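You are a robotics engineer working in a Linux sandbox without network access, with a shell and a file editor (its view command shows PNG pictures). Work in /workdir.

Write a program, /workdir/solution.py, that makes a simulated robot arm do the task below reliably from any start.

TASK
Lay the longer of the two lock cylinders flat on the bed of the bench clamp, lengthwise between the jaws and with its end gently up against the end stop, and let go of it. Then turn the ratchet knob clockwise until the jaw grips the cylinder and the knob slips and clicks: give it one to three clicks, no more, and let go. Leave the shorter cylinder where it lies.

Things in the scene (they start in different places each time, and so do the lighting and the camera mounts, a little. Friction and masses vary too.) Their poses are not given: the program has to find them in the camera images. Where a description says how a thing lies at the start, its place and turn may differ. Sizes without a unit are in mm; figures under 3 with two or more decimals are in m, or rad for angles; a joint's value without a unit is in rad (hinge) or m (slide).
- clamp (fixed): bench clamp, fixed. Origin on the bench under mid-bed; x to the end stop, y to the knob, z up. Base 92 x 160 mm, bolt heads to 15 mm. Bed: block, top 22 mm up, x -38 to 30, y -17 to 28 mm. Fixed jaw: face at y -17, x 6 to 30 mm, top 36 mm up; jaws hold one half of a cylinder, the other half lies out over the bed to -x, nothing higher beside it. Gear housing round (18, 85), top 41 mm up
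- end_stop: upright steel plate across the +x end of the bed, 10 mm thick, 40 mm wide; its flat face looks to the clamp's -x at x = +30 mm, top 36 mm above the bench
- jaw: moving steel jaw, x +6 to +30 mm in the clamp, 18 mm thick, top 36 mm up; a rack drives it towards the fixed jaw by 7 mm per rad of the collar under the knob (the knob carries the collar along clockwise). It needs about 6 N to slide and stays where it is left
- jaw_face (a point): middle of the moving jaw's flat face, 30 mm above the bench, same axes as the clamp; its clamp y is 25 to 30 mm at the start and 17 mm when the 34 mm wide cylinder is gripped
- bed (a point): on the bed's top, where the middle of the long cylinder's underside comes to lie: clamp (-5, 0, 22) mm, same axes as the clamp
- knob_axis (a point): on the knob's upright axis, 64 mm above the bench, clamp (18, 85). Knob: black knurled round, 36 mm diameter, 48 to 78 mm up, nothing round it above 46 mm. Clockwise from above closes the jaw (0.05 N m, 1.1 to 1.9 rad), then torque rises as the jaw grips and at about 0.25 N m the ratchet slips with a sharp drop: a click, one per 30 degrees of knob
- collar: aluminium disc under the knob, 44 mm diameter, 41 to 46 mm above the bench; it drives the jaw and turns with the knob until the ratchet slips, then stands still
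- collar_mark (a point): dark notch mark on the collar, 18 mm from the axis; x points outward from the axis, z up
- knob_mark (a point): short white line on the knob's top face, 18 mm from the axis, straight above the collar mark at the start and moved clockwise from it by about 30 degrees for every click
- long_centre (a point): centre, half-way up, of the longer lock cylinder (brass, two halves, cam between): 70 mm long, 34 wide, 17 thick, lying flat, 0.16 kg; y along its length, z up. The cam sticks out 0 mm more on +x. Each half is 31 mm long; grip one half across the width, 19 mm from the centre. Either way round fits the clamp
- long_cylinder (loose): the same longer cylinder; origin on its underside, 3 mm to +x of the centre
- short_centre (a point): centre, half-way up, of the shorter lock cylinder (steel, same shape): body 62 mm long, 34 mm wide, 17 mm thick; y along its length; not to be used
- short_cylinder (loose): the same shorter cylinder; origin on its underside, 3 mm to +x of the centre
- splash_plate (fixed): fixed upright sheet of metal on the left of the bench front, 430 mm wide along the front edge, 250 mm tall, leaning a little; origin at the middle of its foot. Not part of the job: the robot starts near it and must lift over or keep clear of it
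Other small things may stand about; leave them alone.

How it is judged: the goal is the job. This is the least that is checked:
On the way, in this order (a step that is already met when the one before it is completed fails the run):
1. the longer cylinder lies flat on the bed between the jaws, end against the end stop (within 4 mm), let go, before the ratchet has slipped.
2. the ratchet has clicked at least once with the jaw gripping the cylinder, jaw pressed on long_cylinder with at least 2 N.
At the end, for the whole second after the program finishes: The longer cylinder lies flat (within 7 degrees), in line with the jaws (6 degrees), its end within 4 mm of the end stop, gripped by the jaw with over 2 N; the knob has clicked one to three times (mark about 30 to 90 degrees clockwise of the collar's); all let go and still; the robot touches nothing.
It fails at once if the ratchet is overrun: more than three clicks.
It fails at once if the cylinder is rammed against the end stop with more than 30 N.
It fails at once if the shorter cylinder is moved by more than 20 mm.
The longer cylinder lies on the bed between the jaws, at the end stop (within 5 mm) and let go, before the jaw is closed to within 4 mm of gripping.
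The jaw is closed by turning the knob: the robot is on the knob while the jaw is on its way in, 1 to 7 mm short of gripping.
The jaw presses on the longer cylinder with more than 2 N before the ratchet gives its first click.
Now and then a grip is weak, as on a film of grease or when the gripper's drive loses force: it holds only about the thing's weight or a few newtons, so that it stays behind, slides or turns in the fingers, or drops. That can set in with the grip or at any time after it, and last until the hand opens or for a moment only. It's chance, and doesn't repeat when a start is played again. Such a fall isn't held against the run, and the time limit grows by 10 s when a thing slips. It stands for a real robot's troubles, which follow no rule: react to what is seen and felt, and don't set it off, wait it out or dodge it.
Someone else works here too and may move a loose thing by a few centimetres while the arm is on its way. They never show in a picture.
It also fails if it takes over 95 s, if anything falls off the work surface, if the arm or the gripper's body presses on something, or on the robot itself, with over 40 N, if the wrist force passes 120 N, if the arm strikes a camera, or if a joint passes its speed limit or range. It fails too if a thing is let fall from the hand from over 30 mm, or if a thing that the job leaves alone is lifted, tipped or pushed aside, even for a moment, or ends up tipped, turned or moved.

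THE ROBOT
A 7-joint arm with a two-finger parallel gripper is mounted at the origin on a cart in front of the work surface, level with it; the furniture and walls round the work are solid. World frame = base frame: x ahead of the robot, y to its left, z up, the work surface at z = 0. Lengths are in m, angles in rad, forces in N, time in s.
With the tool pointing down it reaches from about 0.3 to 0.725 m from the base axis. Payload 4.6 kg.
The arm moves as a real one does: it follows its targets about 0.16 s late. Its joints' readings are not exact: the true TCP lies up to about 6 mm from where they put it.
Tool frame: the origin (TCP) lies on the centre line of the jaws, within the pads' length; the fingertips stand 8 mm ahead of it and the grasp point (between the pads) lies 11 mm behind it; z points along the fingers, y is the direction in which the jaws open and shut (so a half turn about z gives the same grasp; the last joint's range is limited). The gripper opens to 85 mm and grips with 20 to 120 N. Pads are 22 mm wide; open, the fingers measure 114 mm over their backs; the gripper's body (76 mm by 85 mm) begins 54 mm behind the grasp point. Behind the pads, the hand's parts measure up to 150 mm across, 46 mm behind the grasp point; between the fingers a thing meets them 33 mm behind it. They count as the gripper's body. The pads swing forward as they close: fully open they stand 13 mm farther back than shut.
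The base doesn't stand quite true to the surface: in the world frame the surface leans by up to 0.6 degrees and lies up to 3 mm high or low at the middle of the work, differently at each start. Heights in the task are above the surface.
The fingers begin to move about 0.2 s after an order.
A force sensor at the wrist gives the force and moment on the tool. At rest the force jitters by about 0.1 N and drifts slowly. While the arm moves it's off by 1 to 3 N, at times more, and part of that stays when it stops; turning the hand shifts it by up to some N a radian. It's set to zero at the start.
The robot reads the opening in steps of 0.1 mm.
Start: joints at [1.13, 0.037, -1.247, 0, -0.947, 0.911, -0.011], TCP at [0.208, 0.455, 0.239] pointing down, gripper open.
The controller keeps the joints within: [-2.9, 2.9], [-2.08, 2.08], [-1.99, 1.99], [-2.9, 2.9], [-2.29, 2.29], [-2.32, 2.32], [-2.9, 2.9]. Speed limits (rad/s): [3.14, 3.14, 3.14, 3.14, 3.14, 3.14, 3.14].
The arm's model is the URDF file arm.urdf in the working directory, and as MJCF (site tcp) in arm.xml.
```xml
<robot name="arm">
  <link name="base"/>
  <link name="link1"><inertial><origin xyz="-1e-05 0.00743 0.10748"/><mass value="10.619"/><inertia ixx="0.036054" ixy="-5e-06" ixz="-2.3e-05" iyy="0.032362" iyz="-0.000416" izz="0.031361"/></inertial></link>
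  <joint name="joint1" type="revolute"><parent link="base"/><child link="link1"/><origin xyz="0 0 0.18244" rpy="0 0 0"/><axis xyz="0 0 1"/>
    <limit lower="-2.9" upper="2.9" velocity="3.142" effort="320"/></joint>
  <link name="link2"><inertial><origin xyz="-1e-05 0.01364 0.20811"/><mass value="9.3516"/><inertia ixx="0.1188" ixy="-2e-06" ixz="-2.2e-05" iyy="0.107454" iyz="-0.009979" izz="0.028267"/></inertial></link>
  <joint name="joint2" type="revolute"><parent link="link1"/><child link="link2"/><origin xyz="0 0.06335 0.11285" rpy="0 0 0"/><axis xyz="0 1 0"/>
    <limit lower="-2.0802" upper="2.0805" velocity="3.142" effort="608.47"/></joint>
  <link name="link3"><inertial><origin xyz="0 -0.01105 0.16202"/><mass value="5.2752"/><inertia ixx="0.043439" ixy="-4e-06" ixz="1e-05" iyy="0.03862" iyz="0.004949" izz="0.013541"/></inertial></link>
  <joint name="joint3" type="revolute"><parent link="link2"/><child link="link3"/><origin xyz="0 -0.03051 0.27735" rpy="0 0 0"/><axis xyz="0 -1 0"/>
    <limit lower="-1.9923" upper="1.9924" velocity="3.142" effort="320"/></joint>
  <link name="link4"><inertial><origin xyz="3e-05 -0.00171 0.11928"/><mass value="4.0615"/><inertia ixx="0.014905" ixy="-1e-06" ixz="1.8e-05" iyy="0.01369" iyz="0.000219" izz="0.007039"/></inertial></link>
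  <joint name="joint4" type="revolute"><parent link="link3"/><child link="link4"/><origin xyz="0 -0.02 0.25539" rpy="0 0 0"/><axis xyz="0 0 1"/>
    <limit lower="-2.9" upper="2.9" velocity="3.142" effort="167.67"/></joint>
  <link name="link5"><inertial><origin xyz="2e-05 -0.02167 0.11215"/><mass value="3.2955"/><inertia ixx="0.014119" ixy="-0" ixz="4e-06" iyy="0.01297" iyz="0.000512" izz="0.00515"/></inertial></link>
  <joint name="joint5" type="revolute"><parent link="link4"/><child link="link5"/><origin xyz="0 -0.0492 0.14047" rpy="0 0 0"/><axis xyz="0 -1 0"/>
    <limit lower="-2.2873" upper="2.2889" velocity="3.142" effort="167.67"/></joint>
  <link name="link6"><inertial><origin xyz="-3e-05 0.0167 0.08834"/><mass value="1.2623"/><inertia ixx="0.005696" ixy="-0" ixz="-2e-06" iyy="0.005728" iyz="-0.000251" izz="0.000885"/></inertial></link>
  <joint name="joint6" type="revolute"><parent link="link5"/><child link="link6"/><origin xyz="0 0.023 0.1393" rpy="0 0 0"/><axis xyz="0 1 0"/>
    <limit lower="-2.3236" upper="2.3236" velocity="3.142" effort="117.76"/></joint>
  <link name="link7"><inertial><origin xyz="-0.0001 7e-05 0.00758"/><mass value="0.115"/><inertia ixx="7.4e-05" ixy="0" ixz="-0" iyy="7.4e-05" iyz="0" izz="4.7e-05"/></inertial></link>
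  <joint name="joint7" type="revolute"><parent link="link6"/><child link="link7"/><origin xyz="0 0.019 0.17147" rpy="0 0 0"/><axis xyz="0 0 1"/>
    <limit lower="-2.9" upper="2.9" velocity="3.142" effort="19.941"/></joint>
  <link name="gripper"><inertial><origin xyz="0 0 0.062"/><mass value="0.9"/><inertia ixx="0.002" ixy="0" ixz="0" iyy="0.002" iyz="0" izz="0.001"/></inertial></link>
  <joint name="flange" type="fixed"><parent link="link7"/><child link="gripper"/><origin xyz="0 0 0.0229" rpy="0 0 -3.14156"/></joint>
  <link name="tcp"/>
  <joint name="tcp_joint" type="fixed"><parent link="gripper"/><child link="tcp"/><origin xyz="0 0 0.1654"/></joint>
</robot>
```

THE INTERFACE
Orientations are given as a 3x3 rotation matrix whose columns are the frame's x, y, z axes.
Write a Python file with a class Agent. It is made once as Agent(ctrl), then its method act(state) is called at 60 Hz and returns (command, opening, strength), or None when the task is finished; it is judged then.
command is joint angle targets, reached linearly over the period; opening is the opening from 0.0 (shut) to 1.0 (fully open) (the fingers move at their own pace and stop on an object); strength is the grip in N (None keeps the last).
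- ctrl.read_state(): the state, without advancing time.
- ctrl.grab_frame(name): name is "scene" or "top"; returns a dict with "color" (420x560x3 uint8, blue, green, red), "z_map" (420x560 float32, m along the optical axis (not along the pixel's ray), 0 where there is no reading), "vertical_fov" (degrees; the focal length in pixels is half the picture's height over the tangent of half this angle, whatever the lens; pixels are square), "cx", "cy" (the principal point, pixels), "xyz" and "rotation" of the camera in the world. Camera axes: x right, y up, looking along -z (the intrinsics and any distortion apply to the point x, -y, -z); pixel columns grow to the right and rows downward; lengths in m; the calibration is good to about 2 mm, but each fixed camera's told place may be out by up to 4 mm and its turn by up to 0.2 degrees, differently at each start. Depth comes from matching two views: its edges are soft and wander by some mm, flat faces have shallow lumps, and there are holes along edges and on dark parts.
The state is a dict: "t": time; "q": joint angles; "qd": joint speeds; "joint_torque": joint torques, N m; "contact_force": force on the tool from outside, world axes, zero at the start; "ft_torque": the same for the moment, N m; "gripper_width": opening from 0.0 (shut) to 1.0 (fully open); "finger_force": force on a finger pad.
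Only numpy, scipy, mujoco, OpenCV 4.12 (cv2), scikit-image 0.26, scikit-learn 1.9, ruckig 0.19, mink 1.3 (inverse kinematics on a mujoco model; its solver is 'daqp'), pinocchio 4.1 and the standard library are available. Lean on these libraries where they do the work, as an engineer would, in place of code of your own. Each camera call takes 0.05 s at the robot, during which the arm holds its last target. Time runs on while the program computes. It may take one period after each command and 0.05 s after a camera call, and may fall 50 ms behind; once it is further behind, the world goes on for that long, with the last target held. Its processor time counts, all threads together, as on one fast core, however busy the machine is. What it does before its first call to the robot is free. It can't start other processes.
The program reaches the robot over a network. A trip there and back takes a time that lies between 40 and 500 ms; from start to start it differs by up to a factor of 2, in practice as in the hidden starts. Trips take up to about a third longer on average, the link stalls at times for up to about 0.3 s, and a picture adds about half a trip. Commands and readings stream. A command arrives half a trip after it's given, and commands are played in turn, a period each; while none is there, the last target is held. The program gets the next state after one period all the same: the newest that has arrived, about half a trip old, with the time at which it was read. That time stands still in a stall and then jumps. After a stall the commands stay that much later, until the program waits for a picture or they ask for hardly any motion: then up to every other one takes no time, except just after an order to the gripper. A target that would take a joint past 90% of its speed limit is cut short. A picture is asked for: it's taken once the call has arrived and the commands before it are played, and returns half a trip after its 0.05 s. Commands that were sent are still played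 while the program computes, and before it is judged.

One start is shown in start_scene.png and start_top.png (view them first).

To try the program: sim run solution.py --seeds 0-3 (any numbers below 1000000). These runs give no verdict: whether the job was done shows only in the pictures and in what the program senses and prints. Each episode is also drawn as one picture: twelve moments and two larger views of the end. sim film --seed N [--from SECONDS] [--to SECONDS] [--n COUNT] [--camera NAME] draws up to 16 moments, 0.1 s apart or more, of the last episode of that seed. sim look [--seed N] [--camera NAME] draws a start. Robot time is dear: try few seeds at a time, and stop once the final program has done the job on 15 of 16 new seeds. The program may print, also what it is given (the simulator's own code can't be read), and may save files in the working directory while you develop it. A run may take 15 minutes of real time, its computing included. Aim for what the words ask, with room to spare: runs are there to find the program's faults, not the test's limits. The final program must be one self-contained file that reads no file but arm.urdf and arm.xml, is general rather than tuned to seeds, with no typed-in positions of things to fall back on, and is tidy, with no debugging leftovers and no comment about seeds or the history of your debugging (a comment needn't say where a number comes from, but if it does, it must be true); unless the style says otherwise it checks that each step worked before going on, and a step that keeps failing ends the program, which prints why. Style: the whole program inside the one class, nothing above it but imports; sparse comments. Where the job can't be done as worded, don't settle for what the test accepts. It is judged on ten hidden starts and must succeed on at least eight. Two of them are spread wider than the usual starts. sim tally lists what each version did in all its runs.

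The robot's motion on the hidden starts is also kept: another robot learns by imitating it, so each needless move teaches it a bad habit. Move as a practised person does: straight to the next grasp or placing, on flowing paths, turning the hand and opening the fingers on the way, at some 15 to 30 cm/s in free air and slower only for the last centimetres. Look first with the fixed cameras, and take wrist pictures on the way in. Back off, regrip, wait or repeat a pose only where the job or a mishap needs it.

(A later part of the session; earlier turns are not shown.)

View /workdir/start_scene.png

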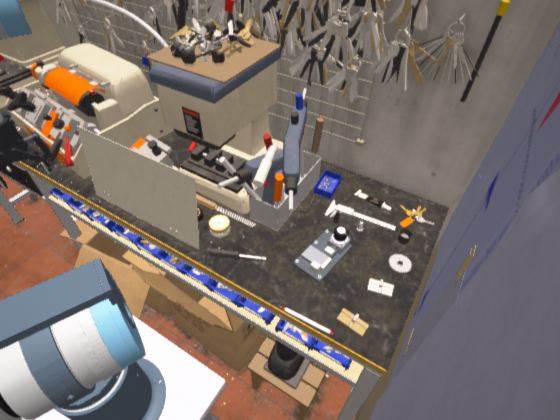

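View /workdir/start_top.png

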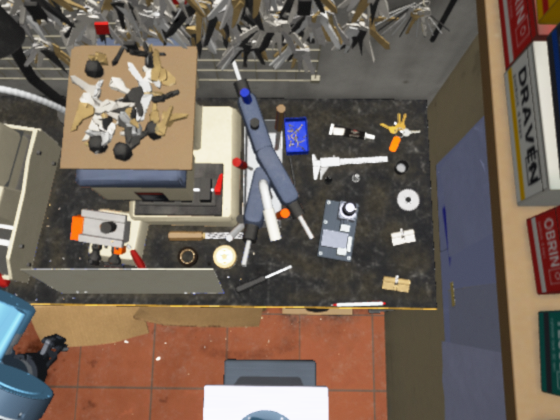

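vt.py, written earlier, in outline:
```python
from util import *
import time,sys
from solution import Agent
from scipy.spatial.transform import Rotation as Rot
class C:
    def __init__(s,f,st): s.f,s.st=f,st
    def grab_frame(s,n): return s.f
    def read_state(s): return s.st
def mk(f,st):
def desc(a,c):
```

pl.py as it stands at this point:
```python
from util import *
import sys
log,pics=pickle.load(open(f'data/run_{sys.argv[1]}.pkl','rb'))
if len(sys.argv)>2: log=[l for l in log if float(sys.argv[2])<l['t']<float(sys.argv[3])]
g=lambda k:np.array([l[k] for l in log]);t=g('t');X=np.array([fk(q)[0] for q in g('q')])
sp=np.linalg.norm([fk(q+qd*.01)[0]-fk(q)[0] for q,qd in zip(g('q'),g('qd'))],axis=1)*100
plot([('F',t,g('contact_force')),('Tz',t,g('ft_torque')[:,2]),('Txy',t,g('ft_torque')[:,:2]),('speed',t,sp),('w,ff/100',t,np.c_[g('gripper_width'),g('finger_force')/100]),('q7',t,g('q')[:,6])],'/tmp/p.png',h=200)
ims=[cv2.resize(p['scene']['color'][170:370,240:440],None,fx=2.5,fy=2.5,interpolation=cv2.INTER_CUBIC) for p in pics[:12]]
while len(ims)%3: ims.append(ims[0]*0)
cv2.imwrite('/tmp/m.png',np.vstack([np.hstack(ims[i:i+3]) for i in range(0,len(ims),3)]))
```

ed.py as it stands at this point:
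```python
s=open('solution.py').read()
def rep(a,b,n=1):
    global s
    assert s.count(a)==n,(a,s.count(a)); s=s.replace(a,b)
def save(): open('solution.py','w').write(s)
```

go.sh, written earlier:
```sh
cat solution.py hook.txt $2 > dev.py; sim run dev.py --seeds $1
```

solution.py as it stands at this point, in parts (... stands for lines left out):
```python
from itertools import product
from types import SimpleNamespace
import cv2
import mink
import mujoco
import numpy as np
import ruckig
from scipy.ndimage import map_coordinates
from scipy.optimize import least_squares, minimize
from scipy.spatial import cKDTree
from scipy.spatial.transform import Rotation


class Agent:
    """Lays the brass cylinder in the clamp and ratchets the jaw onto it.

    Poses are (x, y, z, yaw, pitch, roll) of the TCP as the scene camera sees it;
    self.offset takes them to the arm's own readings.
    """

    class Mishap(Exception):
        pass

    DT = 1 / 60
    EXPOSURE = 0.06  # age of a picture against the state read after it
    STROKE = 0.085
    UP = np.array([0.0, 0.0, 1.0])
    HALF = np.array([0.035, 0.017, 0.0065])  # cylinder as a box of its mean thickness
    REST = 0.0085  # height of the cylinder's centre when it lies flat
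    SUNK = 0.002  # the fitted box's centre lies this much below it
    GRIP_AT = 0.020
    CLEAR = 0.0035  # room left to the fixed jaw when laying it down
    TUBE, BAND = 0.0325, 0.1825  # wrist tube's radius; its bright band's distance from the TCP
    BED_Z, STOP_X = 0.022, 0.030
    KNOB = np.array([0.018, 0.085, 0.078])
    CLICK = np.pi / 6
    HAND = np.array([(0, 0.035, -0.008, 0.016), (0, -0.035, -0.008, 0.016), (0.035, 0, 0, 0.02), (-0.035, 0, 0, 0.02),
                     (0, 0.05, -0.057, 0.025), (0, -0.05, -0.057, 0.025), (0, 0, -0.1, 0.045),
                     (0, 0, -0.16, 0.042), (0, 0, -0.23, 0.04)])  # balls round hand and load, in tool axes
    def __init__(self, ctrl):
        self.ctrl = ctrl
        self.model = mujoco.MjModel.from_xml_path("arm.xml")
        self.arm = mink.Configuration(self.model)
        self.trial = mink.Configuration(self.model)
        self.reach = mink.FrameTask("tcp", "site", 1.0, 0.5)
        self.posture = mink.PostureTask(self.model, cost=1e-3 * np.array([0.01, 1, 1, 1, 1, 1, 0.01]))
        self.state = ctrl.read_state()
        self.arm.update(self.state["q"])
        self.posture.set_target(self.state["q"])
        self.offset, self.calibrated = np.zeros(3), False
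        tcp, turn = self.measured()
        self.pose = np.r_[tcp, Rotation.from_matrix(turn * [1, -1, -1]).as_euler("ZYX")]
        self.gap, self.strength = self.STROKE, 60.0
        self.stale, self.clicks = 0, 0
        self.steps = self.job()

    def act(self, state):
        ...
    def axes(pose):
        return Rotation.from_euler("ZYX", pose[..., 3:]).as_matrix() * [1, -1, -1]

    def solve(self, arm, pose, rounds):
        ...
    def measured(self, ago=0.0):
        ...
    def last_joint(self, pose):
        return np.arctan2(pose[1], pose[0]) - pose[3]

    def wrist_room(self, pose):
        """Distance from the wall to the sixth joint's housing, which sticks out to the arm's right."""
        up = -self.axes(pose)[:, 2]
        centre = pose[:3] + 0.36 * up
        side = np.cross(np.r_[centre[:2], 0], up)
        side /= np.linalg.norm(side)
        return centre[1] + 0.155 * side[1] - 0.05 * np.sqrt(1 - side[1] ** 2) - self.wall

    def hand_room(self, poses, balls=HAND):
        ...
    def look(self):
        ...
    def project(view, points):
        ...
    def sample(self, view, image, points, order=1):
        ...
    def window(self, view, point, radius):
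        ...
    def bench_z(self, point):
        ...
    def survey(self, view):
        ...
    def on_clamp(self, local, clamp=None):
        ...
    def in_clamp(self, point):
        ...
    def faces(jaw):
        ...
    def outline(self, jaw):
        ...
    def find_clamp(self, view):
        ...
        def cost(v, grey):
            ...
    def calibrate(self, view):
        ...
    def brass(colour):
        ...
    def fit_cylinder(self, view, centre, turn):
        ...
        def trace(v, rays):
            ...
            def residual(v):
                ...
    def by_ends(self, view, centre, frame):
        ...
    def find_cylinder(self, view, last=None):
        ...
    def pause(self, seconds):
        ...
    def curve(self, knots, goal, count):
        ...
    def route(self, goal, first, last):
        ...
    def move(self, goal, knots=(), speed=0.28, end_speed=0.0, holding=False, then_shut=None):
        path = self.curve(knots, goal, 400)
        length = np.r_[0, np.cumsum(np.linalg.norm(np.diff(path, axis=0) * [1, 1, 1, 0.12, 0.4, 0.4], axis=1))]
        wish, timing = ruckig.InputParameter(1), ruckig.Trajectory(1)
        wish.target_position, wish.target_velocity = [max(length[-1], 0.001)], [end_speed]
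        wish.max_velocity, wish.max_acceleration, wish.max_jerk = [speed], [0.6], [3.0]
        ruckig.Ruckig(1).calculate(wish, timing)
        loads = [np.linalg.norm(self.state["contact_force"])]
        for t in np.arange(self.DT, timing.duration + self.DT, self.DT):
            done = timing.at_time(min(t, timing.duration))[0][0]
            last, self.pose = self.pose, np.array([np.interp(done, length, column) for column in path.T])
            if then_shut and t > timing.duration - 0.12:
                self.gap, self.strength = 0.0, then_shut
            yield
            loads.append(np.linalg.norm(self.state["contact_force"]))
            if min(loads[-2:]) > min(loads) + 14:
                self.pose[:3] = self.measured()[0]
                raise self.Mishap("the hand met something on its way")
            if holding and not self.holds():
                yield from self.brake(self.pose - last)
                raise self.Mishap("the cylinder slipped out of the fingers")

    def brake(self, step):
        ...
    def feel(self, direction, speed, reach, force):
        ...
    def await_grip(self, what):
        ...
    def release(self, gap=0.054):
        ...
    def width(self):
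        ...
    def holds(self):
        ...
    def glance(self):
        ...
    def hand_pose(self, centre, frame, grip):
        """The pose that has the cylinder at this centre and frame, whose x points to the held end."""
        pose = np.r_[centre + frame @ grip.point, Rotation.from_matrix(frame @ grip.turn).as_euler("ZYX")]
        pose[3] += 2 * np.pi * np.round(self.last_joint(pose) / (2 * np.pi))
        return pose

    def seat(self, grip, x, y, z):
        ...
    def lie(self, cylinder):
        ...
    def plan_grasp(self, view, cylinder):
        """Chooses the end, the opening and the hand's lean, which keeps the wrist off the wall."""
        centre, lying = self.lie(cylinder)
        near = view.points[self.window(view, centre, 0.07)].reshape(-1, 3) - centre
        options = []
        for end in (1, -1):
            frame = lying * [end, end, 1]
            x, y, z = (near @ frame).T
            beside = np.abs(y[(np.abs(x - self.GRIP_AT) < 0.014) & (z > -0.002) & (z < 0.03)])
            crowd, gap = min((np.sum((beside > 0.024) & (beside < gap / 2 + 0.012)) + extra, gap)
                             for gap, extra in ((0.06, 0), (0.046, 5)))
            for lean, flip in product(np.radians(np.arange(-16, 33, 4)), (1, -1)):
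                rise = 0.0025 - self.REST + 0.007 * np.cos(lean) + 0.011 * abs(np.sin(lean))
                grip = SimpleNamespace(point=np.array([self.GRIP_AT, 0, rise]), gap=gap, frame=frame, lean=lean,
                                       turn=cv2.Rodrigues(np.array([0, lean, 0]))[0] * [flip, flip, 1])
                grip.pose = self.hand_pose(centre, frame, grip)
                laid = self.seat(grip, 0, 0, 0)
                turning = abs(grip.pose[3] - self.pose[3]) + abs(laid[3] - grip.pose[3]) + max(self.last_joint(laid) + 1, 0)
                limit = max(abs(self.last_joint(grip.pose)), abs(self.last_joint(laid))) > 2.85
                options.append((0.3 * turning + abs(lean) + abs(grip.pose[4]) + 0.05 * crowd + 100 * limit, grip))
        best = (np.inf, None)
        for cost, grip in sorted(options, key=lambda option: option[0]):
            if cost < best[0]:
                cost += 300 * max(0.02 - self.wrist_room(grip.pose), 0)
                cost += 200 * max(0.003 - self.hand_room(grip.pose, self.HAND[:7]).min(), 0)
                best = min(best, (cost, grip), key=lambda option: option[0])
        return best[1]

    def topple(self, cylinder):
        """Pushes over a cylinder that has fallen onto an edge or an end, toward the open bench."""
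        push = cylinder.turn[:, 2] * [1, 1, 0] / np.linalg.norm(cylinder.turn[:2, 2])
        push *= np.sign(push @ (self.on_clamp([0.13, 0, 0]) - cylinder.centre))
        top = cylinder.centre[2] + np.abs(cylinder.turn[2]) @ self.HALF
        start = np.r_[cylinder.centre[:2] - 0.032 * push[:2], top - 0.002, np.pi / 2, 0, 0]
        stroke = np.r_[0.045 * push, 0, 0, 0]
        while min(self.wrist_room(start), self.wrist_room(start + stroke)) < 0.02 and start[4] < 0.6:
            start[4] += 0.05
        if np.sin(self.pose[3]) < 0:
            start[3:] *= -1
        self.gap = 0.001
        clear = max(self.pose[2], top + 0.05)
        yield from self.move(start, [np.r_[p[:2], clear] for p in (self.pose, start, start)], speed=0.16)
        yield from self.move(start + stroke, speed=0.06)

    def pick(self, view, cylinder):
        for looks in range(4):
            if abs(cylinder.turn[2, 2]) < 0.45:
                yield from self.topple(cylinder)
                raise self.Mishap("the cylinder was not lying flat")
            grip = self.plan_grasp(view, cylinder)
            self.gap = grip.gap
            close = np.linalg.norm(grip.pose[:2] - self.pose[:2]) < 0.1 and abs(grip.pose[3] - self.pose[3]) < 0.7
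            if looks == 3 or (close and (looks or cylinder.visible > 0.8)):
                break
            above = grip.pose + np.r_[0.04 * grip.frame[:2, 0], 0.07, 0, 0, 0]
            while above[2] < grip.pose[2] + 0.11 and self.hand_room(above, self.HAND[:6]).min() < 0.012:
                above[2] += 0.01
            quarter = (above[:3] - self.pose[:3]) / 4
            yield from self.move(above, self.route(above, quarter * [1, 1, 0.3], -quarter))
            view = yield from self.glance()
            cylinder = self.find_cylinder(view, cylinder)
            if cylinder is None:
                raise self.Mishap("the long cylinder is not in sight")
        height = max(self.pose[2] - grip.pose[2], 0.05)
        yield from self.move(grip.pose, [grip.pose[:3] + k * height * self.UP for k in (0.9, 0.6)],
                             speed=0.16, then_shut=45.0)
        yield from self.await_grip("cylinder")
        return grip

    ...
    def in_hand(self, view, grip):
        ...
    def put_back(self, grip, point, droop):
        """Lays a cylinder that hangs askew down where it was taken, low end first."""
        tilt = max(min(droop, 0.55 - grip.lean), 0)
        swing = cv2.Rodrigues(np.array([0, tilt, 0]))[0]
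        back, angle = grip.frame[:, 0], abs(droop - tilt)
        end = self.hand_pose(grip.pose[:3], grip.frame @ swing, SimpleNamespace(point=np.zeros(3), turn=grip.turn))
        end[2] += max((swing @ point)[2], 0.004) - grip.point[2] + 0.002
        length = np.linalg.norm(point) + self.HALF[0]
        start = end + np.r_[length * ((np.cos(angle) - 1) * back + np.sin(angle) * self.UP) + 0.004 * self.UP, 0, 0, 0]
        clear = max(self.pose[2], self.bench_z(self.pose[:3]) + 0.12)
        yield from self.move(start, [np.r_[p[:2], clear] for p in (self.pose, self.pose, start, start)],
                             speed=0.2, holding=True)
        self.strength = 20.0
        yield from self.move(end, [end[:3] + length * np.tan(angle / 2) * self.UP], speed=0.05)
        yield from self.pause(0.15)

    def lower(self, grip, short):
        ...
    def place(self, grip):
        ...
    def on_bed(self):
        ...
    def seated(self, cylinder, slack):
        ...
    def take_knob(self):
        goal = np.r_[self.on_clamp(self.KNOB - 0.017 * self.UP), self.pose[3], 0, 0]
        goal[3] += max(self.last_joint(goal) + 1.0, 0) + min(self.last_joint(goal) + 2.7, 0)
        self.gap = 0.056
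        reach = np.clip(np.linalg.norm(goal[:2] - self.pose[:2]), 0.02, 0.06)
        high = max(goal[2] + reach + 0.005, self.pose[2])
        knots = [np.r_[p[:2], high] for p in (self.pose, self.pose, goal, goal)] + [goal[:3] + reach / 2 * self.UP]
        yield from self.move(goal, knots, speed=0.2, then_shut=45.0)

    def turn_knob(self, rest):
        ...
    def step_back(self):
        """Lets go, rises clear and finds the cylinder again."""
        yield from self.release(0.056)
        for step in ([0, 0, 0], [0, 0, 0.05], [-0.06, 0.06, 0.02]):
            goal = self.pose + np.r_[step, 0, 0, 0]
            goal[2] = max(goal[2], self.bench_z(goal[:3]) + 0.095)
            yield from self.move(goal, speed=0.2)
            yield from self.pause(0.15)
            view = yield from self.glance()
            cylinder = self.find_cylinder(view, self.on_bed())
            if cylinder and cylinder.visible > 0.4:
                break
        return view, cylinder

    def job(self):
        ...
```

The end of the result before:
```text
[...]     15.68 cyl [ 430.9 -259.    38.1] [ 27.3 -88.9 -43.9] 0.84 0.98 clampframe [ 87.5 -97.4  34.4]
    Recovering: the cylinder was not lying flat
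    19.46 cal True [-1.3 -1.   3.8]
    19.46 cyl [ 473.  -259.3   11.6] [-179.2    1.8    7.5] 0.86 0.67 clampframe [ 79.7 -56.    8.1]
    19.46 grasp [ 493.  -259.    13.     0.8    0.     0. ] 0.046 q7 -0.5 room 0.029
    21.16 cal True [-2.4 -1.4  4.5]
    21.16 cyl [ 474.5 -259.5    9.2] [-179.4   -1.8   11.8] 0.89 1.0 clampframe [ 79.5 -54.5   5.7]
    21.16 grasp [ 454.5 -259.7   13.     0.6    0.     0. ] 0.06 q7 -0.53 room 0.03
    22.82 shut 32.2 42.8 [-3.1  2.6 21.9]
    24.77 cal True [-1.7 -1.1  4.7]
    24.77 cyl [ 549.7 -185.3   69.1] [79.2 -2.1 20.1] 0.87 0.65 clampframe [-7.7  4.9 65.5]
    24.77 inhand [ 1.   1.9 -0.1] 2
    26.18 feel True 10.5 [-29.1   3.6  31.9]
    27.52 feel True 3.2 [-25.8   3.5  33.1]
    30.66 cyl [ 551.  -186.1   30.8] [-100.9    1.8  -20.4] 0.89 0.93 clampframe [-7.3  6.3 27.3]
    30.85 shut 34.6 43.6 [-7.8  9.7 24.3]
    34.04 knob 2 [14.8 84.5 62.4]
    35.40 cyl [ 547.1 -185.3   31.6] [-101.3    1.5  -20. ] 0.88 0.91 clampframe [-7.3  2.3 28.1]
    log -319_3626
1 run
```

```bash
cd /workdir; python - <<'E'
from vt import *
for k,t in(('-296_3864',3.7),('-272_3719',2.9),('-377_3623',3.7),('-204_3453',3.8),('-131_3662',3.0),('-275_3827',3.5)):
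    log,pics=pickle.load(open(f'data/run_{k}.pkl','rb'));a=mk(pics[0]['scene'],pics[0]['st']);v=a.look();a.survey(v);a.find_clamp(v);c=a.find_cylinder(v)
    print([round(np.linalg.norm(fk(min(log,key=lambda l:abs(l['t']-tt))['q'])[0]-c.centre),3) for tt in(t-.05,t+.05,pics[1]['st']['t'])])
log,pics=pickle.load(open(f'data/run_-319_3626.pkl','rb'))
qd=np.abs([l['qd'] for l in log]);t=np.array([l['t'] for l in log]);print([(round(t[i],1),qd[i].argmax(),round(qd[i].max(),1)) for i in np.where(qd.max(1)>1.6)[0][::8]])
E
cat > f4.txt <<'E'
    def plan_grasp(s,v,c): return _Base.plan_grasp(s,v,c)
    def job(s):
        v0=s.look();s.survey(v0);s.find_clamp(v0)
        for x,y,yaw in((.38,-.27,90),(.38,-.34,60),(.38,-.34,115),(.38,-.40,90),(.38,-.39,120),(.43,-.40,60),(.43,-.40,120),(.66,-.40,90)):
            ce=np.array([x,y,0]);ce[2]=s.bench_z(ce)+.0065
            g=s.plan_grasp(v0,SimpleNamespace(centre=ce,turn=cv2.Rodrigues(np.radians(yaw)*s.UP)[0]))
            above=g.pose+np.r_[.04*g.frame[:2,0],.07,0,0,0];q=(above[:3]-s.pose[:3])/4
            yield from s.move(above,s.route(above,q*[1,1,.3],-q))
            v=yield from s.glance()
            P=ce+np.outer(np.linspace(-.035,.035,15),g.frame[:,0])
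            print(x,y,yaw,np.degrees(g.pose[3:]),round(s.wrist_room(g.pose),3),'seen',np.mean(s.sample(v,v.depth,P,0)>s.project(v,P)[1]-.03),s.state['q'])
E
bash go.sh 2 f4.txt | grep -v drawn; python pl.py -296_3864
```

View /tmp/m.png

```text
[np.float64(0.204), np.float64(0.185), np.float64(0.132)]
[np.float64(0.315), np.float64(0.289), np.float64(0.095)]
[np.float64(0.204), np.float64(0.177), np.float64(0.097)]
[np.float64(0.191), np.float64(0.167), np.float64(0.098)]
[np.float64(0.293), np.float64(0.272), np.float64(0.096)]
[np.float64(0.265), np.float64(0.241), np.float64(0.096)]
[(np.float64(9.4), np.int64(5), np.float64(1.6)), (np.float64(9.5), np.int64(5), np.float64(2.4)), (np.float64(9.7), np.int64(5), np.float64(2.6)), (np.float64(9.8), np.int64(5), np.float64(2.3)), (np.float64(13.4), np.int64(5), np.float64(2.0)), (np.float64(13.6), np.int64(5), np.float64(2.6)), (np.float64(13.7), np.int64(5), np.float64(2.8)), (np.float64(13.8), np.int64(5), np.float64(2.3)), (np.float64(20.2), np.int64(6), np.float64(1.9)), (np.float64(20.3), np.int64(6), np.float64(2.2)), (np.float64(20.5), np.int64(6), np.float64(2.3)), (np.float64(20.6), np.int64(6), np.float64(2.0)), (np.float64(23.6), np.int64(6), np.float64(1.8)), (np.float64(23.8), np.int64(6), np.float64(2.1)), (np.float64(23.9), np.int64(6), np.float64(2.2)), (np.float64(24.0), np.int64(6), np.float64(2.2)), (np.float64(24.2), np.int64(6), np.float64(2.1)), (np.float64(24.3), np.int64(6), np.float64(1.7)), (np.float64(29.8), np.int64(6), np.float64(1.6)), (np.float64(29.9), np.int64(6), np.float64(1.6))]
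seed 2: stopped at 8.78 s: the arm or the gripper's body pressed on something with over 40 N (arm wrist1 on film_panel_c0) (8.78 s, 0.11 s of it while the program computed)
  peaks (forces smoothed over 0.04 s; joint_speed as a share of its limit): {'wrist_N': 4.03, 'joint_speed': 0.67}; upsets: ['long_cylinder was moved 19 mm at 4.6 s']
  printed:
    0.09 clamp [ 501.3 -207.6  257.1] jaw 26.4
    3.60 cal True [-2.3  1.4 -1.1]
    0.38 -0.27 90 [90.  0.  0.] 0.042 seen 1.0 [-0.5 -0.1 -1.8  0.  -1.   0.6 -2.1]
    5.00 cal True [-2.5  1.1 -1.7]
    0.38 -0.34 60 [60. 12.  0.] 0.034 seen 1.0 [-0.4  0.1 -1.6 -0.2 -0.9  0.6 -1.5]
    6.37 cal True [-2.7  0.4 -0.1]
    0.38 -0.34 115 [115.   8.   0.] 0.02 seen 1.0 [-0.6 -0.2 -1.8 -0.1 -0.9  0.5 -2.6]
    7.69 cal True [-2.8  1.1 -1.4]
    0.38 -0.4 90 [90. 20.  0.] 0.039 seen 1.0 [-0.5 -0.1 -1.8 -0.3 -0.9  0.4 -2. ]
1 run
```

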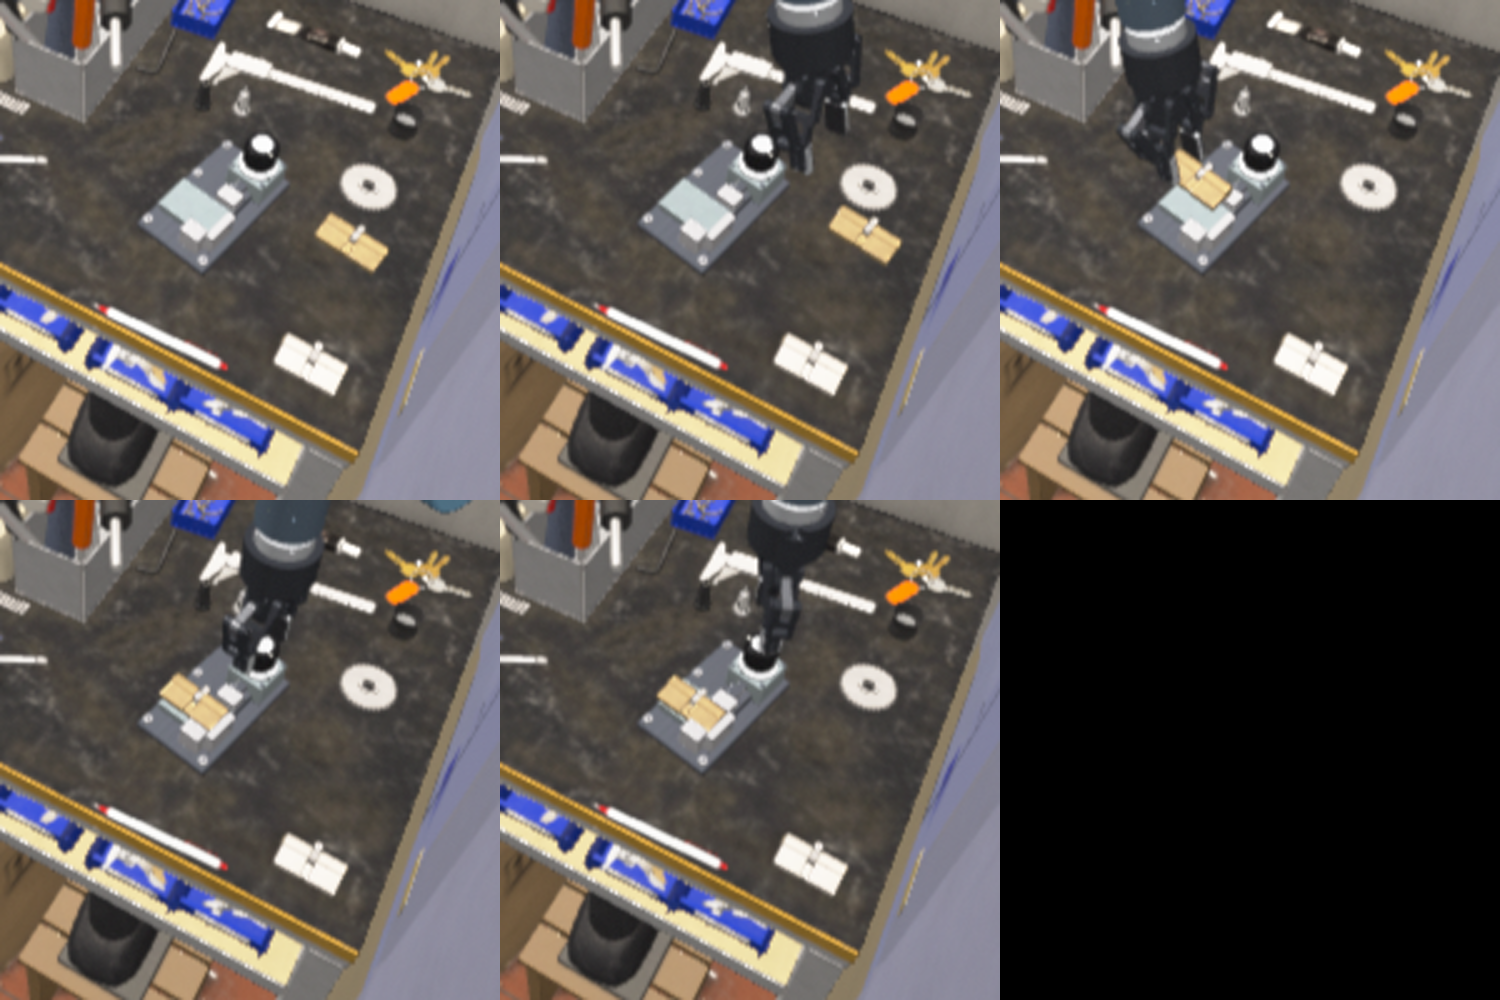

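```bash
cd /workdir; python - <<'E'
from ed import *
import ed
rep('''    Poses are (x, y, z, yaw, pitch, roll) of the TCP as the scene camera sees it;
    self.offset takes them to the arm's own readings.''','''    A pose is (x, y, z, yaw, tilt about world x, tilt about world y) of the TCP as the
    scene camera sees it; self.offset is how far that is from the arm's own readings.''')
rep('np.r_[tcp, Rotation.from_matrix(turn * [1, -1, -1]).as_euler("ZYX")]','np.r_[tcp, self.angles(turn * [1, -1, -1])]')
rep('''        return Rotation.from_euler("ZYX", pose[..., 3:]).as_matrix() * [1, -1, -1]
''','''        tilt = Rotation.from_rotvec(pose[..., [4, 5, 3]] * [1, 1, 0])
        return (tilt * Rotation.from_rotvec(pose[..., [4, 5, 3]] * [0, 0, 1])).as_matrix() * [1, -1, -1]

    @staticmethod
    def angles(frame):
        """Yaw and tilts of a frame whose z points up."""
        x, y, z = frame[:, 2]
        tilt = np.array([-y, x, 0]) / np.sinc(np.arccos(min(z, 1)) / np.pi)
        level = cv2.Rodrigues(-tilt)[0] @ frame
        return np.r_[np.arctan2(level[1, 0], level[0, 0]), tilt[:2]]
''')
rep('''        return np.arctan2(pose[1], pose[0]) - pose[3]
''','''        return np.arctan2(pose[1] - 0.36 * pose[4], pose[0] + 0.36 * pose[5]) - pose[3]
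''')
rep('''        up = -self.axes(pose)[:, 2]
        centre = pose[:3] + 0.36 * up
        side = np.cross(np.r_[centre[:2], 0], up)
        side /= np.linalg.norm(side)
        return centre[1] + 0.155 * side[1] - 0.05 * np.sqrt(1 - side[1] ** 2) - self.wall
''','''        up = -self.axes(pose)[..., 2]
        centre = pose[..., :3] + 0.36 * up
        side = np.cross(centre * [1, 1, 0], up)
        side = side[..., 1] / np.linalg.norm(side, axis=-1)
        return centre[..., 1] + 0.155 * side - 0.05 * np.sqrt(1 - side ** 2) - self.wall

    def off_wall(self, pose, room=0.02):
        """The same pose, or poses, leaning away from the wall as far as the wrist needs."""
        pose = pose.copy()
        for _ in range(2):
            pose[..., 4] -= np.maximum(room - self.wrist_room(pose), 0) / 0.4
        return pose
''')
rep('''        path = self.curve(knots, goal, 400)
''','''        path = self.curve(knots, goal, 400)
        path = self.off_wall(path, min(*self.wrist_room(path[[0, -1]]), 0.015))
''')
rep("[1, 1, 1, 0.12, 0.4, 0.4]","[1, 1, 1, 0.14, 0.5, 0.5]")
rep('Rotation.from_matrix(frame @ grip.turn).as_euler("ZYX")]','self.angles(frame @ grip.turn)]')
rep('''                laid = self.seat(grip, 0, 0, 0)
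''','''                grip.laid = laid = self.seat(grip, 0, 0, 0)
''')
rep("abs(grip.pose[4]) + 0.05","np.hypot(*grip.pose[4:]) + 0.05")
rep("300 * max(0.02 - self.wrist_room(grip.pose), 0)","300 * max(0.02 - min(self.wrist_room(grip.pose), self.wrist_room(grip.laid)), 0)")
rep('''        start = np.r_[cylinder.centre[:2] - 0.032 * push[:2], top - 0.002, np.pi / 2, 0, 0]
        stroke = np.r_[0.045 * push, 0, 0, 0]
        while min(self.wrist_room(start), self.wrist_room(start + stroke)) < 0.02 and start[4] < 0.6:
            start[4] += 0.05
        if np.sin(self.pose[3]) < 0:
            start[3:] *= -1
''','''        start = self.off_wall(np.r_[cylinder.centre[:2] - 0.032 * push[:2], top - 0.002, self.pose[3], 0, 0])
''')
rep("self.move(start + stroke, speed=0.06)","self.move(self.off_wall(start + np.r_[0.045 * push, 0, 0, 0]), speed=0.06)")
rep("above = grip.pose + np.r_[0.04 * grip.frame[:2, 0], 0.07, 0, 0, 0]","above = self.off_wall(grip.pose + np.r_[0.04 * grip.frame[:2, 0], 0.07, 0, 0, 0])")
rep("goal = np.r_[self.on_clamp(self.KNOB - 0.017 * self.UP), self.pose[3], 0, 0]","goal = self.off_wall(np.r_[self.on_clamp(self.KNOB - 0.017 * self.UP), self.pose[3], 0, 0], 0.012)")
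rep("        end[2] += max((swing","        end = self.off_wall(end)\n        end[2] += max((swing")
rep("        start = end + np.r_[length * ((np.cos(angle) - 1) * back + np.sin(angle) * self.UP) + 0.004 * self.UP, 0, 0, 0]\n",
    "        raised = length * ((np.cos(angle) - 1) * back + np.sin(angle) * self.UP) + 0.004 * self.UP\n        start = self.off_wall(end + np.r_[raised, 0, 0, 0])\n")
rep("            goal = self.pose + np.r_[step, 0, 0, 0]\n","            goal = self.off_wall(self.pose + np.r_[step, 0, 0, 0], 0.012)\n")
rep("rise = 0.0025 -","rise = 0.003 -")
save()
E
cat > off.py <<'E'
# offline kinematic sweep of the planned paths: true housing clearance, joint range and speed
from vt import *
from types import SimpleNamespace as NS
import itertools,copy
log,pics=pickle.load(open('data/run_-296_3864.pkl','rb'))
rng=np.random.default_rng(0);res=[]
for n in range(60):
    a=mk(pics[0]['scene'],pics[0]['st']);v=a.look();a.survey(v);a.find_clamp(v)
    P=a.obstacles.data;kn=a.on_clamp(a.KNOB);k=np.linalg.norm(P[:,:2]-kn[:2],axis=1)<.04
    a.clamp=np.array([rng.uniform(.41,.58),rng.uniform(-.25,-.08),np.radians(rng.uniform(245,295))])
    P=P.copy();P[k]+=a.on_clamp(a.KNOB)-kn
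    from scipy.spatial import cKDTree;a.obstacles=cKDTree(P)
    while 1:
        ce=np.array([rng.uniform(.38,.65),rng.uniform(-.405,-.24),0]);l=a.in_clamp(ce)
        if l[0]>.1: break
    yaw=rng.uniform(40,140);ce[2]=a.bench_z(ce)+.0065;v.points[...,2]=-1
    c=NS(centre=ce,turn=cv2.Rodrigues(np.radians(yaw)*a.UP)[0],visible=1)
    a.holds=lambda:True
    def nop(*x): yield
    def gl():
        yield;return v
    a.glance=gl;a.find_cylinder=lambda *x:c;a.await_grip=nop;a.lower=lambda g,s:a.move(a.seat(g,0,0,0));a.in_hand=lambda v,g:(g.point,0)
    def job():
        global g
        g=yield from a.pick(v,c);yield from a.place(g);yield from a.take_knob()
    Q=[];r=[];hr=[]
    for _ in job():
        q=a.solve(a.arm,a.pose,2);Q.append(q);x,R=fk(q);b=M.body('link6').id;ax=D.xmat[b].reshape(3,3)[:,1];e=D.xpos[b]-.135*ax;r.append((e[1]-.05*np.sqrt(1-ax[1]**2)-a.wall,-np.linalg.norm(x-a.pose[:3])))
    Q=np.array(Q);print(ce[:2].round(2),round(yaw),a.clamp[:2].round(2),round(np.degrees(a.clamp[2])),'lean',round(np.degrees(g.lean)),'near' if g.frame[1,0]>0 else 'FAR',round(np.degrees(g.pose[3])),'room,ik',np.min(r,0).round(3),'q',np.abs(Q).max(0)[[2,3,6]].round(2),'v',np.abs(np.diff(Q,axis=0)).max().round(3)*60,'T',round(len(Q)/60,1),'knobtilt',round(np.degrees(a.pose[4]),1))
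E
python off.py
```

```text
[ 0.38 -0.27] 131 [ 0.52 -0.2 ] 247 lean 12 near 131 room,ik [ 0.034 -0.   ] q [1.99 0.21 2.83] v 1.74 T 8.7 knobtilt 0.0
[ 0.63 -0.27] 40 [ 0.51 -0.13] 272 lean 0 near 40 room,ik [ 0.03 -0.  ] q [1.55 0.   1.85] v 0.96 T 9.2 knobtilt 0.0
[ 0.53 -0.36] 82 [ 0.56 -0.24] 281 lean 12 near 82 room,ik [ 0.027 -0.   ] q [1.48 0.21 2.14] v 0.84 T 8.8 knobtilt 0.0
[ 0.49 -0.38] 112 [ 0.41 -0.23] 279 lean 16 near 112 room,ik [ 0.018 -0.   ] q [1.93 0.27 2.43] v 1.02 T 9.2 knobtilt 0.0
[ 0.48 -0.31] 72 [ 0.5 -0.2] 269 lean 4 near 72 room,ik [ 0.022 -0.   ] q [1.84 0.07 1.92] v 0.8999999999999999 T 8.3 knobtilt 0.0
[ 0.62 -0.37] 102 [ 0.51 -0.19] 265 lean 16 near 102 room,ik [ 0.037 -0.   ] q [1.55 0.28 2.11] v 0.96 T 9.7 knobtilt 0.0
[ 0.44 -0.26] 46 [ 0.42 -0.11] 284 lean 0 near 46 room,ik [ 0.044 -0.   ] q [1.84 0.   2.05] v 1.02 T 8.6 knobtilt 0.0
[ 0.6  -0.37] 45 [ 0.47 -0.22] 268 lean 20 near 45 room,ik [ 0.023 -0.   ] q [1.72 0.36 1.96] v 1.02 T 10.0 knobtilt 0.0
[ 0.54 -0.36] 107 [ 0.48 -0.22] 250 lean 12 near 107 room,ik [ 0.024 -0.   ] q [1.69 0.21 2.3 ] v 1.44 T 9.4 knobtilt 0.0
[ 0.41 -0.3 ] 133 [ 0.44 -0.09] 263 lean 28 near 133 room,ik [ 0.126 -0.   ] q [1.99 0.46 2.69] v 1.98 T 9.8 knobtilt 0.0
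[ 0.49 -0.3 ] 140 [ 0.48 -0.09] 270 lean -12 FAR -40 room,ik [ 0.02 -0.  ] q [1.94 0.2  1.93] v 1.38 T 10.2 knobtilt 0.0
[ 0.51 -0.32] 119 [ 0.57 -0.17] 283 lean 8 near 119 room,ik [ 0.033 -0.   ] q [1.92 0.13 2.54] v 1.3199999999999998 T 8.6 knobtilt 0.0
[ 0.63 -0.39] 113 [ 0.48 -0.13] 281 lean 20 near 113 room,ik [ 0.034 -0.   ] q [1.8  0.36 2.29] v 1.02 T 10.0 knobtilt 0.0
[ 0.61 -0.24] 136 [ 0.57 -0.09] 246 lean 0 near 136 room,ik [ 0.059 -0.   ] q [1.62 0.   2.74] v 1.7999999999999998 T 8.7 knobtilt 0.0
[ 0.6  -0.33] 63 [ 0.44 -0.08] 289 lean 8 near 63 room,ik [ 0.025 -0.   ] q [1.9  0.14 2.06] v 0.8999999999999999 T 9.3 knobtilt 0.0
[ 0.53 -0.33] 133 [ 0.55 -0.09] 258 lean 12 near 133 room,ik [ 0.028 -0.   ] q [1.94 0.2  2.82] v 1.5 T 9.2 knobtilt 0.0
[ 0.39 -0.29] 42 [ 0.42 -0.13] 276 lean 0 near 42 room,ik [ 0.021 -0.   ] q [1.84 0.   1.94] v 0.8999999999999999 T 8.5 knobtilt 0.0
[ 0.4  -0.35] 83 [ 0.54 -0.16] 291 lean 12 near 83 room,ik [ 0.036 -0.   ] q [1.86 0.21 2.19] v 0.7799999999999999 T 8.8 knobtilt 0.0
[ 0.45 -0.26] 63 [ 0.57 -0.15] 258 lean 0 near 63 room,ik [ 0.049 -0.   ] q [1.82 0.   1.65] v 0.84 T 8.2 knobtilt 0.0
[ 0.53 -0.36] 81 [ 0.43 -0.2 ] 274 lean 12 near 81 room,ik [ 0.025 -0.   ] q [1.84 0.21 2.05] v 0.7799999999999999 T 9.4 knobtilt 0.0
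[ 0.48 -0.31] 99 [ 0.55 -0.14] 293 lean 4 near 99 room,ik [ 0.021 -0.   ] q [1.84 0.06 2.24] v 1.14 T 8.4 knobtilt 0.0
[ 0.63 -0.4 ] 122 [ 0.55 -0.23] 265 lean 24 near 122 room,ik [ 0.031 -0.   ] q [1.72 0.43 2.46] v 1.14 T 10.1 knobtilt 0.0
[ 0.48 -0.39] 105 [ 0.48 -0.11] 245 lean 20 near 105 room,ik [ 0.036 -0.   ] q [1.91 0.33 2.23] v 1.0799999999999998 T 9.7 knobtilt 0.0
[ 0.41 -0.26] 46 [ 0.46 -0.13] 292 lean 0 near 46 room,ik [ 0.043 -0.   ] q [1.76 0.   2.22] v 1.26 T 8.3 knobtilt 0.0
[ 0.46 -0.36] 126 [ 0.47 -0.18] 269 lean 16 near 126 room,ik [ 0.028 -0.   ] q [1.99 0.29 2.75] v 1.44 T 9.2 knobtilt 0.0
[ 0.65 -0.35] 58 [ 0.56 -0.16] 262 lean 16 near 58 room,ik [ 0.037 -0.   ] q [1.41 0.28 1.73] v 0.96 T 9.6 knobtilt 0.0
[ 0.64 -0.25] 115 [ 0.56 -0.11] 278 lean 0 near 115 room,ik [ 0.053 -0.   ] q [1.42 0.   2.37] v 1.2 T 8.7 knobtilt 0.0
[ 0.43 -0.34] 131 [ 0.56 -0.21] 252 lean 32 near 131 room,ik [ 0.037 -0.   ] q [1.99 0.53 2.65] v 2.4 T 10.2 knobtilt 0.0
[ 0.52 -0.32] 49 [ 0.51 -0.15] 255 lean 8 near 49 room,ik [ 0.023 -0.   ] q [1.52 0.14 1.63] v 0.72 T 8.9 knobtilt 0.0
[ 0.54 -0.35] 59 [ 0.58 -0.15] 245 lean 16 near 59 room,ik [ 0.038 -0.   ] q [1.51 0.28 1.45] v 0.6599999999999999 T 9.2 knobtilt 0.0
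[ 0.58 -0.38] 79 [ 0.52 -0.22] 274 lean 16 near 79 room,ik [ 0.03 -0.  ] q [1.57 0.28 2.01] v 0.7799999999999999 T 9.4 knobtilt 0.0
[ 0.49 -0.26] 87 [ 0.42 -0.13] 249 lean 0 near 87 room,ik [ 0.048 -0.   ] q [1.79 0.   1.99] v 1.14 T 8.7 knobtilt 0.0
[ 0.41 -0.39] 47 [ 0.57 -0.12] 291 lean 24 near 47 room,ik [ 0.019 -0.   ] q [1.66 0.43 2.1 ] v 0.6 T 10.1 knobtilt 0.0
[ 0.42 -0.29] 72 [ 0.56 -0.14] 270 lean 4 near 72 room,ik [ 0.039 -0.   ] q [1.79 0.07 1.82] v 0.7799999999999999 T 8.3 knobtilt 0.0
[ 0.59 -0.39] 98 [ 0.53 -0.17] 270 lean 20 near 98 room,ik [ 0.041 -0.   ] q [1.55 0.36 2.01] v 0.8999999999999999 T 9.8 knobtilt 0.0
[ 0.65 -0.37] 136 [ 0.44 -0.11] 269 lean 24 near 136 room,ik [ 0.029 -0.   ] q [1.81 0.41 2.76] v 1.14 T 10.4 knobtilt 0.0
[ 0.54 -0.3 ] 131 [ 0.55 -0.17] 286 lean 4 near 131 room,ik [ 0.026 -0.   ] q [1.88 0.06 2.77] v 1.44 T 8.4 knobtilt 0.0
[ 0.47 -0.24] 118 [ 0.42 -0.11] 264 lean 0 near 118 room,ik [ 0.066 -0.   ] q [1.86 0.   2.53] v 1.5599999999999998 T 8.3 knobtilt 0.0
[ 0.59 -0.27] 72 [ 0.49 -0.18] 289 lean 0 near 72 room,ik [ 0.034 -0.   ] q [1.59 0.   2.22] v 0.96 T 9.1 knobtilt 0.0
[ 0.49 -0.32] 51 [ 0.55 -0.21] 263 lean 8 near 51 room,ik [ 0.028 -0.   ] q [1.59 0.14 1.82] v 0.7799999999999999 T 8.6 knobtilt 0.0
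[ 0.61 -0.38] 110 [ 0.48 -0.25] 282 lean 20 near 110 room,ik [ 0.039 -0.   ] q [1.8  0.34 2.24] v 0.96 T 9.8 knobtilt 0.0
[ 0.49 -0.24] 137 [ 0.55 -0.08] 287 lean 0 near 137 room,ik [ 0.059 -0.   ] q [1.85 0.   2.86] v 1.5599999999999998 T 8.3 knobtilt 0.0
[ 0.51 -0.26] 110 [ 0.5  -0.12] 291 lean 0 near 110 room,ik [ 0.045 -0.   ] q [1.86 0.   2.38] v 1.3199999999999998 T 8.2 knobtilt 0.0
[ 0.41 -0.34] 47 [ 0.46 -0.12] 274 lean 12 near 47 room,ik [ 0.019 -0.   ] q [1.77 0.21 1.88] v 0.6599999999999999 T 9.0 knobtilt 0.0
[ 0.54 -0.38] 133 [ 0.49 -0.18] 266 lean 24 near -47 room,ik [ 0.027 -0.   ] q [1.99 0.42 1.79] v 1.38 T 10.7 knobtilt 0.0
[ 0.54 -0.4 ] 111 [ 0.53 -0.11] 290 lean 20 near 111 room,ik [ 0.024 -0.   ] q [1.78 0.36 2.33] v 0.96 T 10.0 knobtilt 0.0
[ 0.6  -0.24] 75 [ 0.51 -0.11] 272 lean 0 near 75 room,ik [ 0.066 -0.   ] q [1.57 0.   1.82] v 0.7799999999999999 T 8.8 knobtilt 0.0
[ 0.5  -0.31] 53 [ 0.44 -0.18] 283 lean 8 near 53 room,ik [ 0.036 -0.   ] q [1.83 0.14 2.14] v 1.02 T 9.2 knobtilt 0.0
[ 0.4  -0.29] 73 [ 0.53 -0.2 ] 255 lean 0 near 73 room,ik [ 0.023 -0.   ] q [1.84 0.   1.87] v 0.8999999999999999 T 8.2 knobtilt 0.0
[ 0.47 -0.25] 60 [ 0.44 -0.14] 263 lean 0 near 60 room,ik [ 0.057 -0.   ] q [1.77 0.   1.76] v 0.8999999999999999 T 8.5 knobtilt 0.0
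[ 0.53 -0.37] 96 [ 0.5  -0.25] 253 lean 16 near 96 room,ik [ 0.013 -0.   ] q [1.67 0.28 2.04] v 1.14 T 9.4 knobtilt -1.8
[ 0.55 -0.3 ] 47 [ 0.41 -0.13] 281 lean 8 near 47 room,ik [ 0.035 -0.   ] q [1.92 0.14 2.03] v 0.84 T 9.4 knobtilt 0.0
[ 0.42 -0.31] 110 [ 0.45 -0.15] 265 lean 4 near 110 room,ik [ 0.028 -0.   ] q [1.89 0.07 2.49] v 1.3199999999999998 T 8.4 knobtilt 0.0
[ 0.62 -0.35] 64 [ 0.43 -0.2 ] 281 lean 12 near 64 room,ik [ 0.024 -0.   ] q [1.87 0.21 2.13] v 0.96 T 9.8 knobtilt 0.0
[ 0.45 -0.39] 42 [ 0.55 -0.15] 269 lean 28 near 42 room,ik [ 0.023 -0.   ] q [1.6  0.49 1.82] v 0.6 T 10.2 knobtilt 0.0
[ 0.49 -0.37] 115 [ 0.51 -0.22] 294 lean 16 near 115 room,ik [ 0.031 -0.   ] q [1.96 0.25 2.46] v 1.0799999999999998 T 8.8 knobtilt 0.0
[ 0.48 -0.32] 83 [ 0.52 -0.13] 249 lean 8 near 83 room,ik [ 0.039 -0.   ] q [1.86 0.14 1.88] v 0.96 T 8.7 knobtilt 0.0
[ 0.6  -0.34] 87 [ 0.42 -0.22] 292 lean 12 near 87 room,ik [ 0.042 -0.   ] q [1.95 0.21 2.35] v 0.96 T 9.4 knobtilt 0.0
[ 0.58 -0.29] 131 [ 0.55 -0.13] 287 lean 4 near 131 room,ik [ 0.032 -0.   ] q [1.83 0.06 2.73] v 1.38 T 8.6 knobtilt 0.0
[ 0.49 -0.37] 134 [ 0.55 -0.22] 282 lean 20 near -46 room,ik [ 0.025 -0.   ] q [1.99 0.35 1.36] v 1.5 T 10.1 knobtilt 0.0
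```

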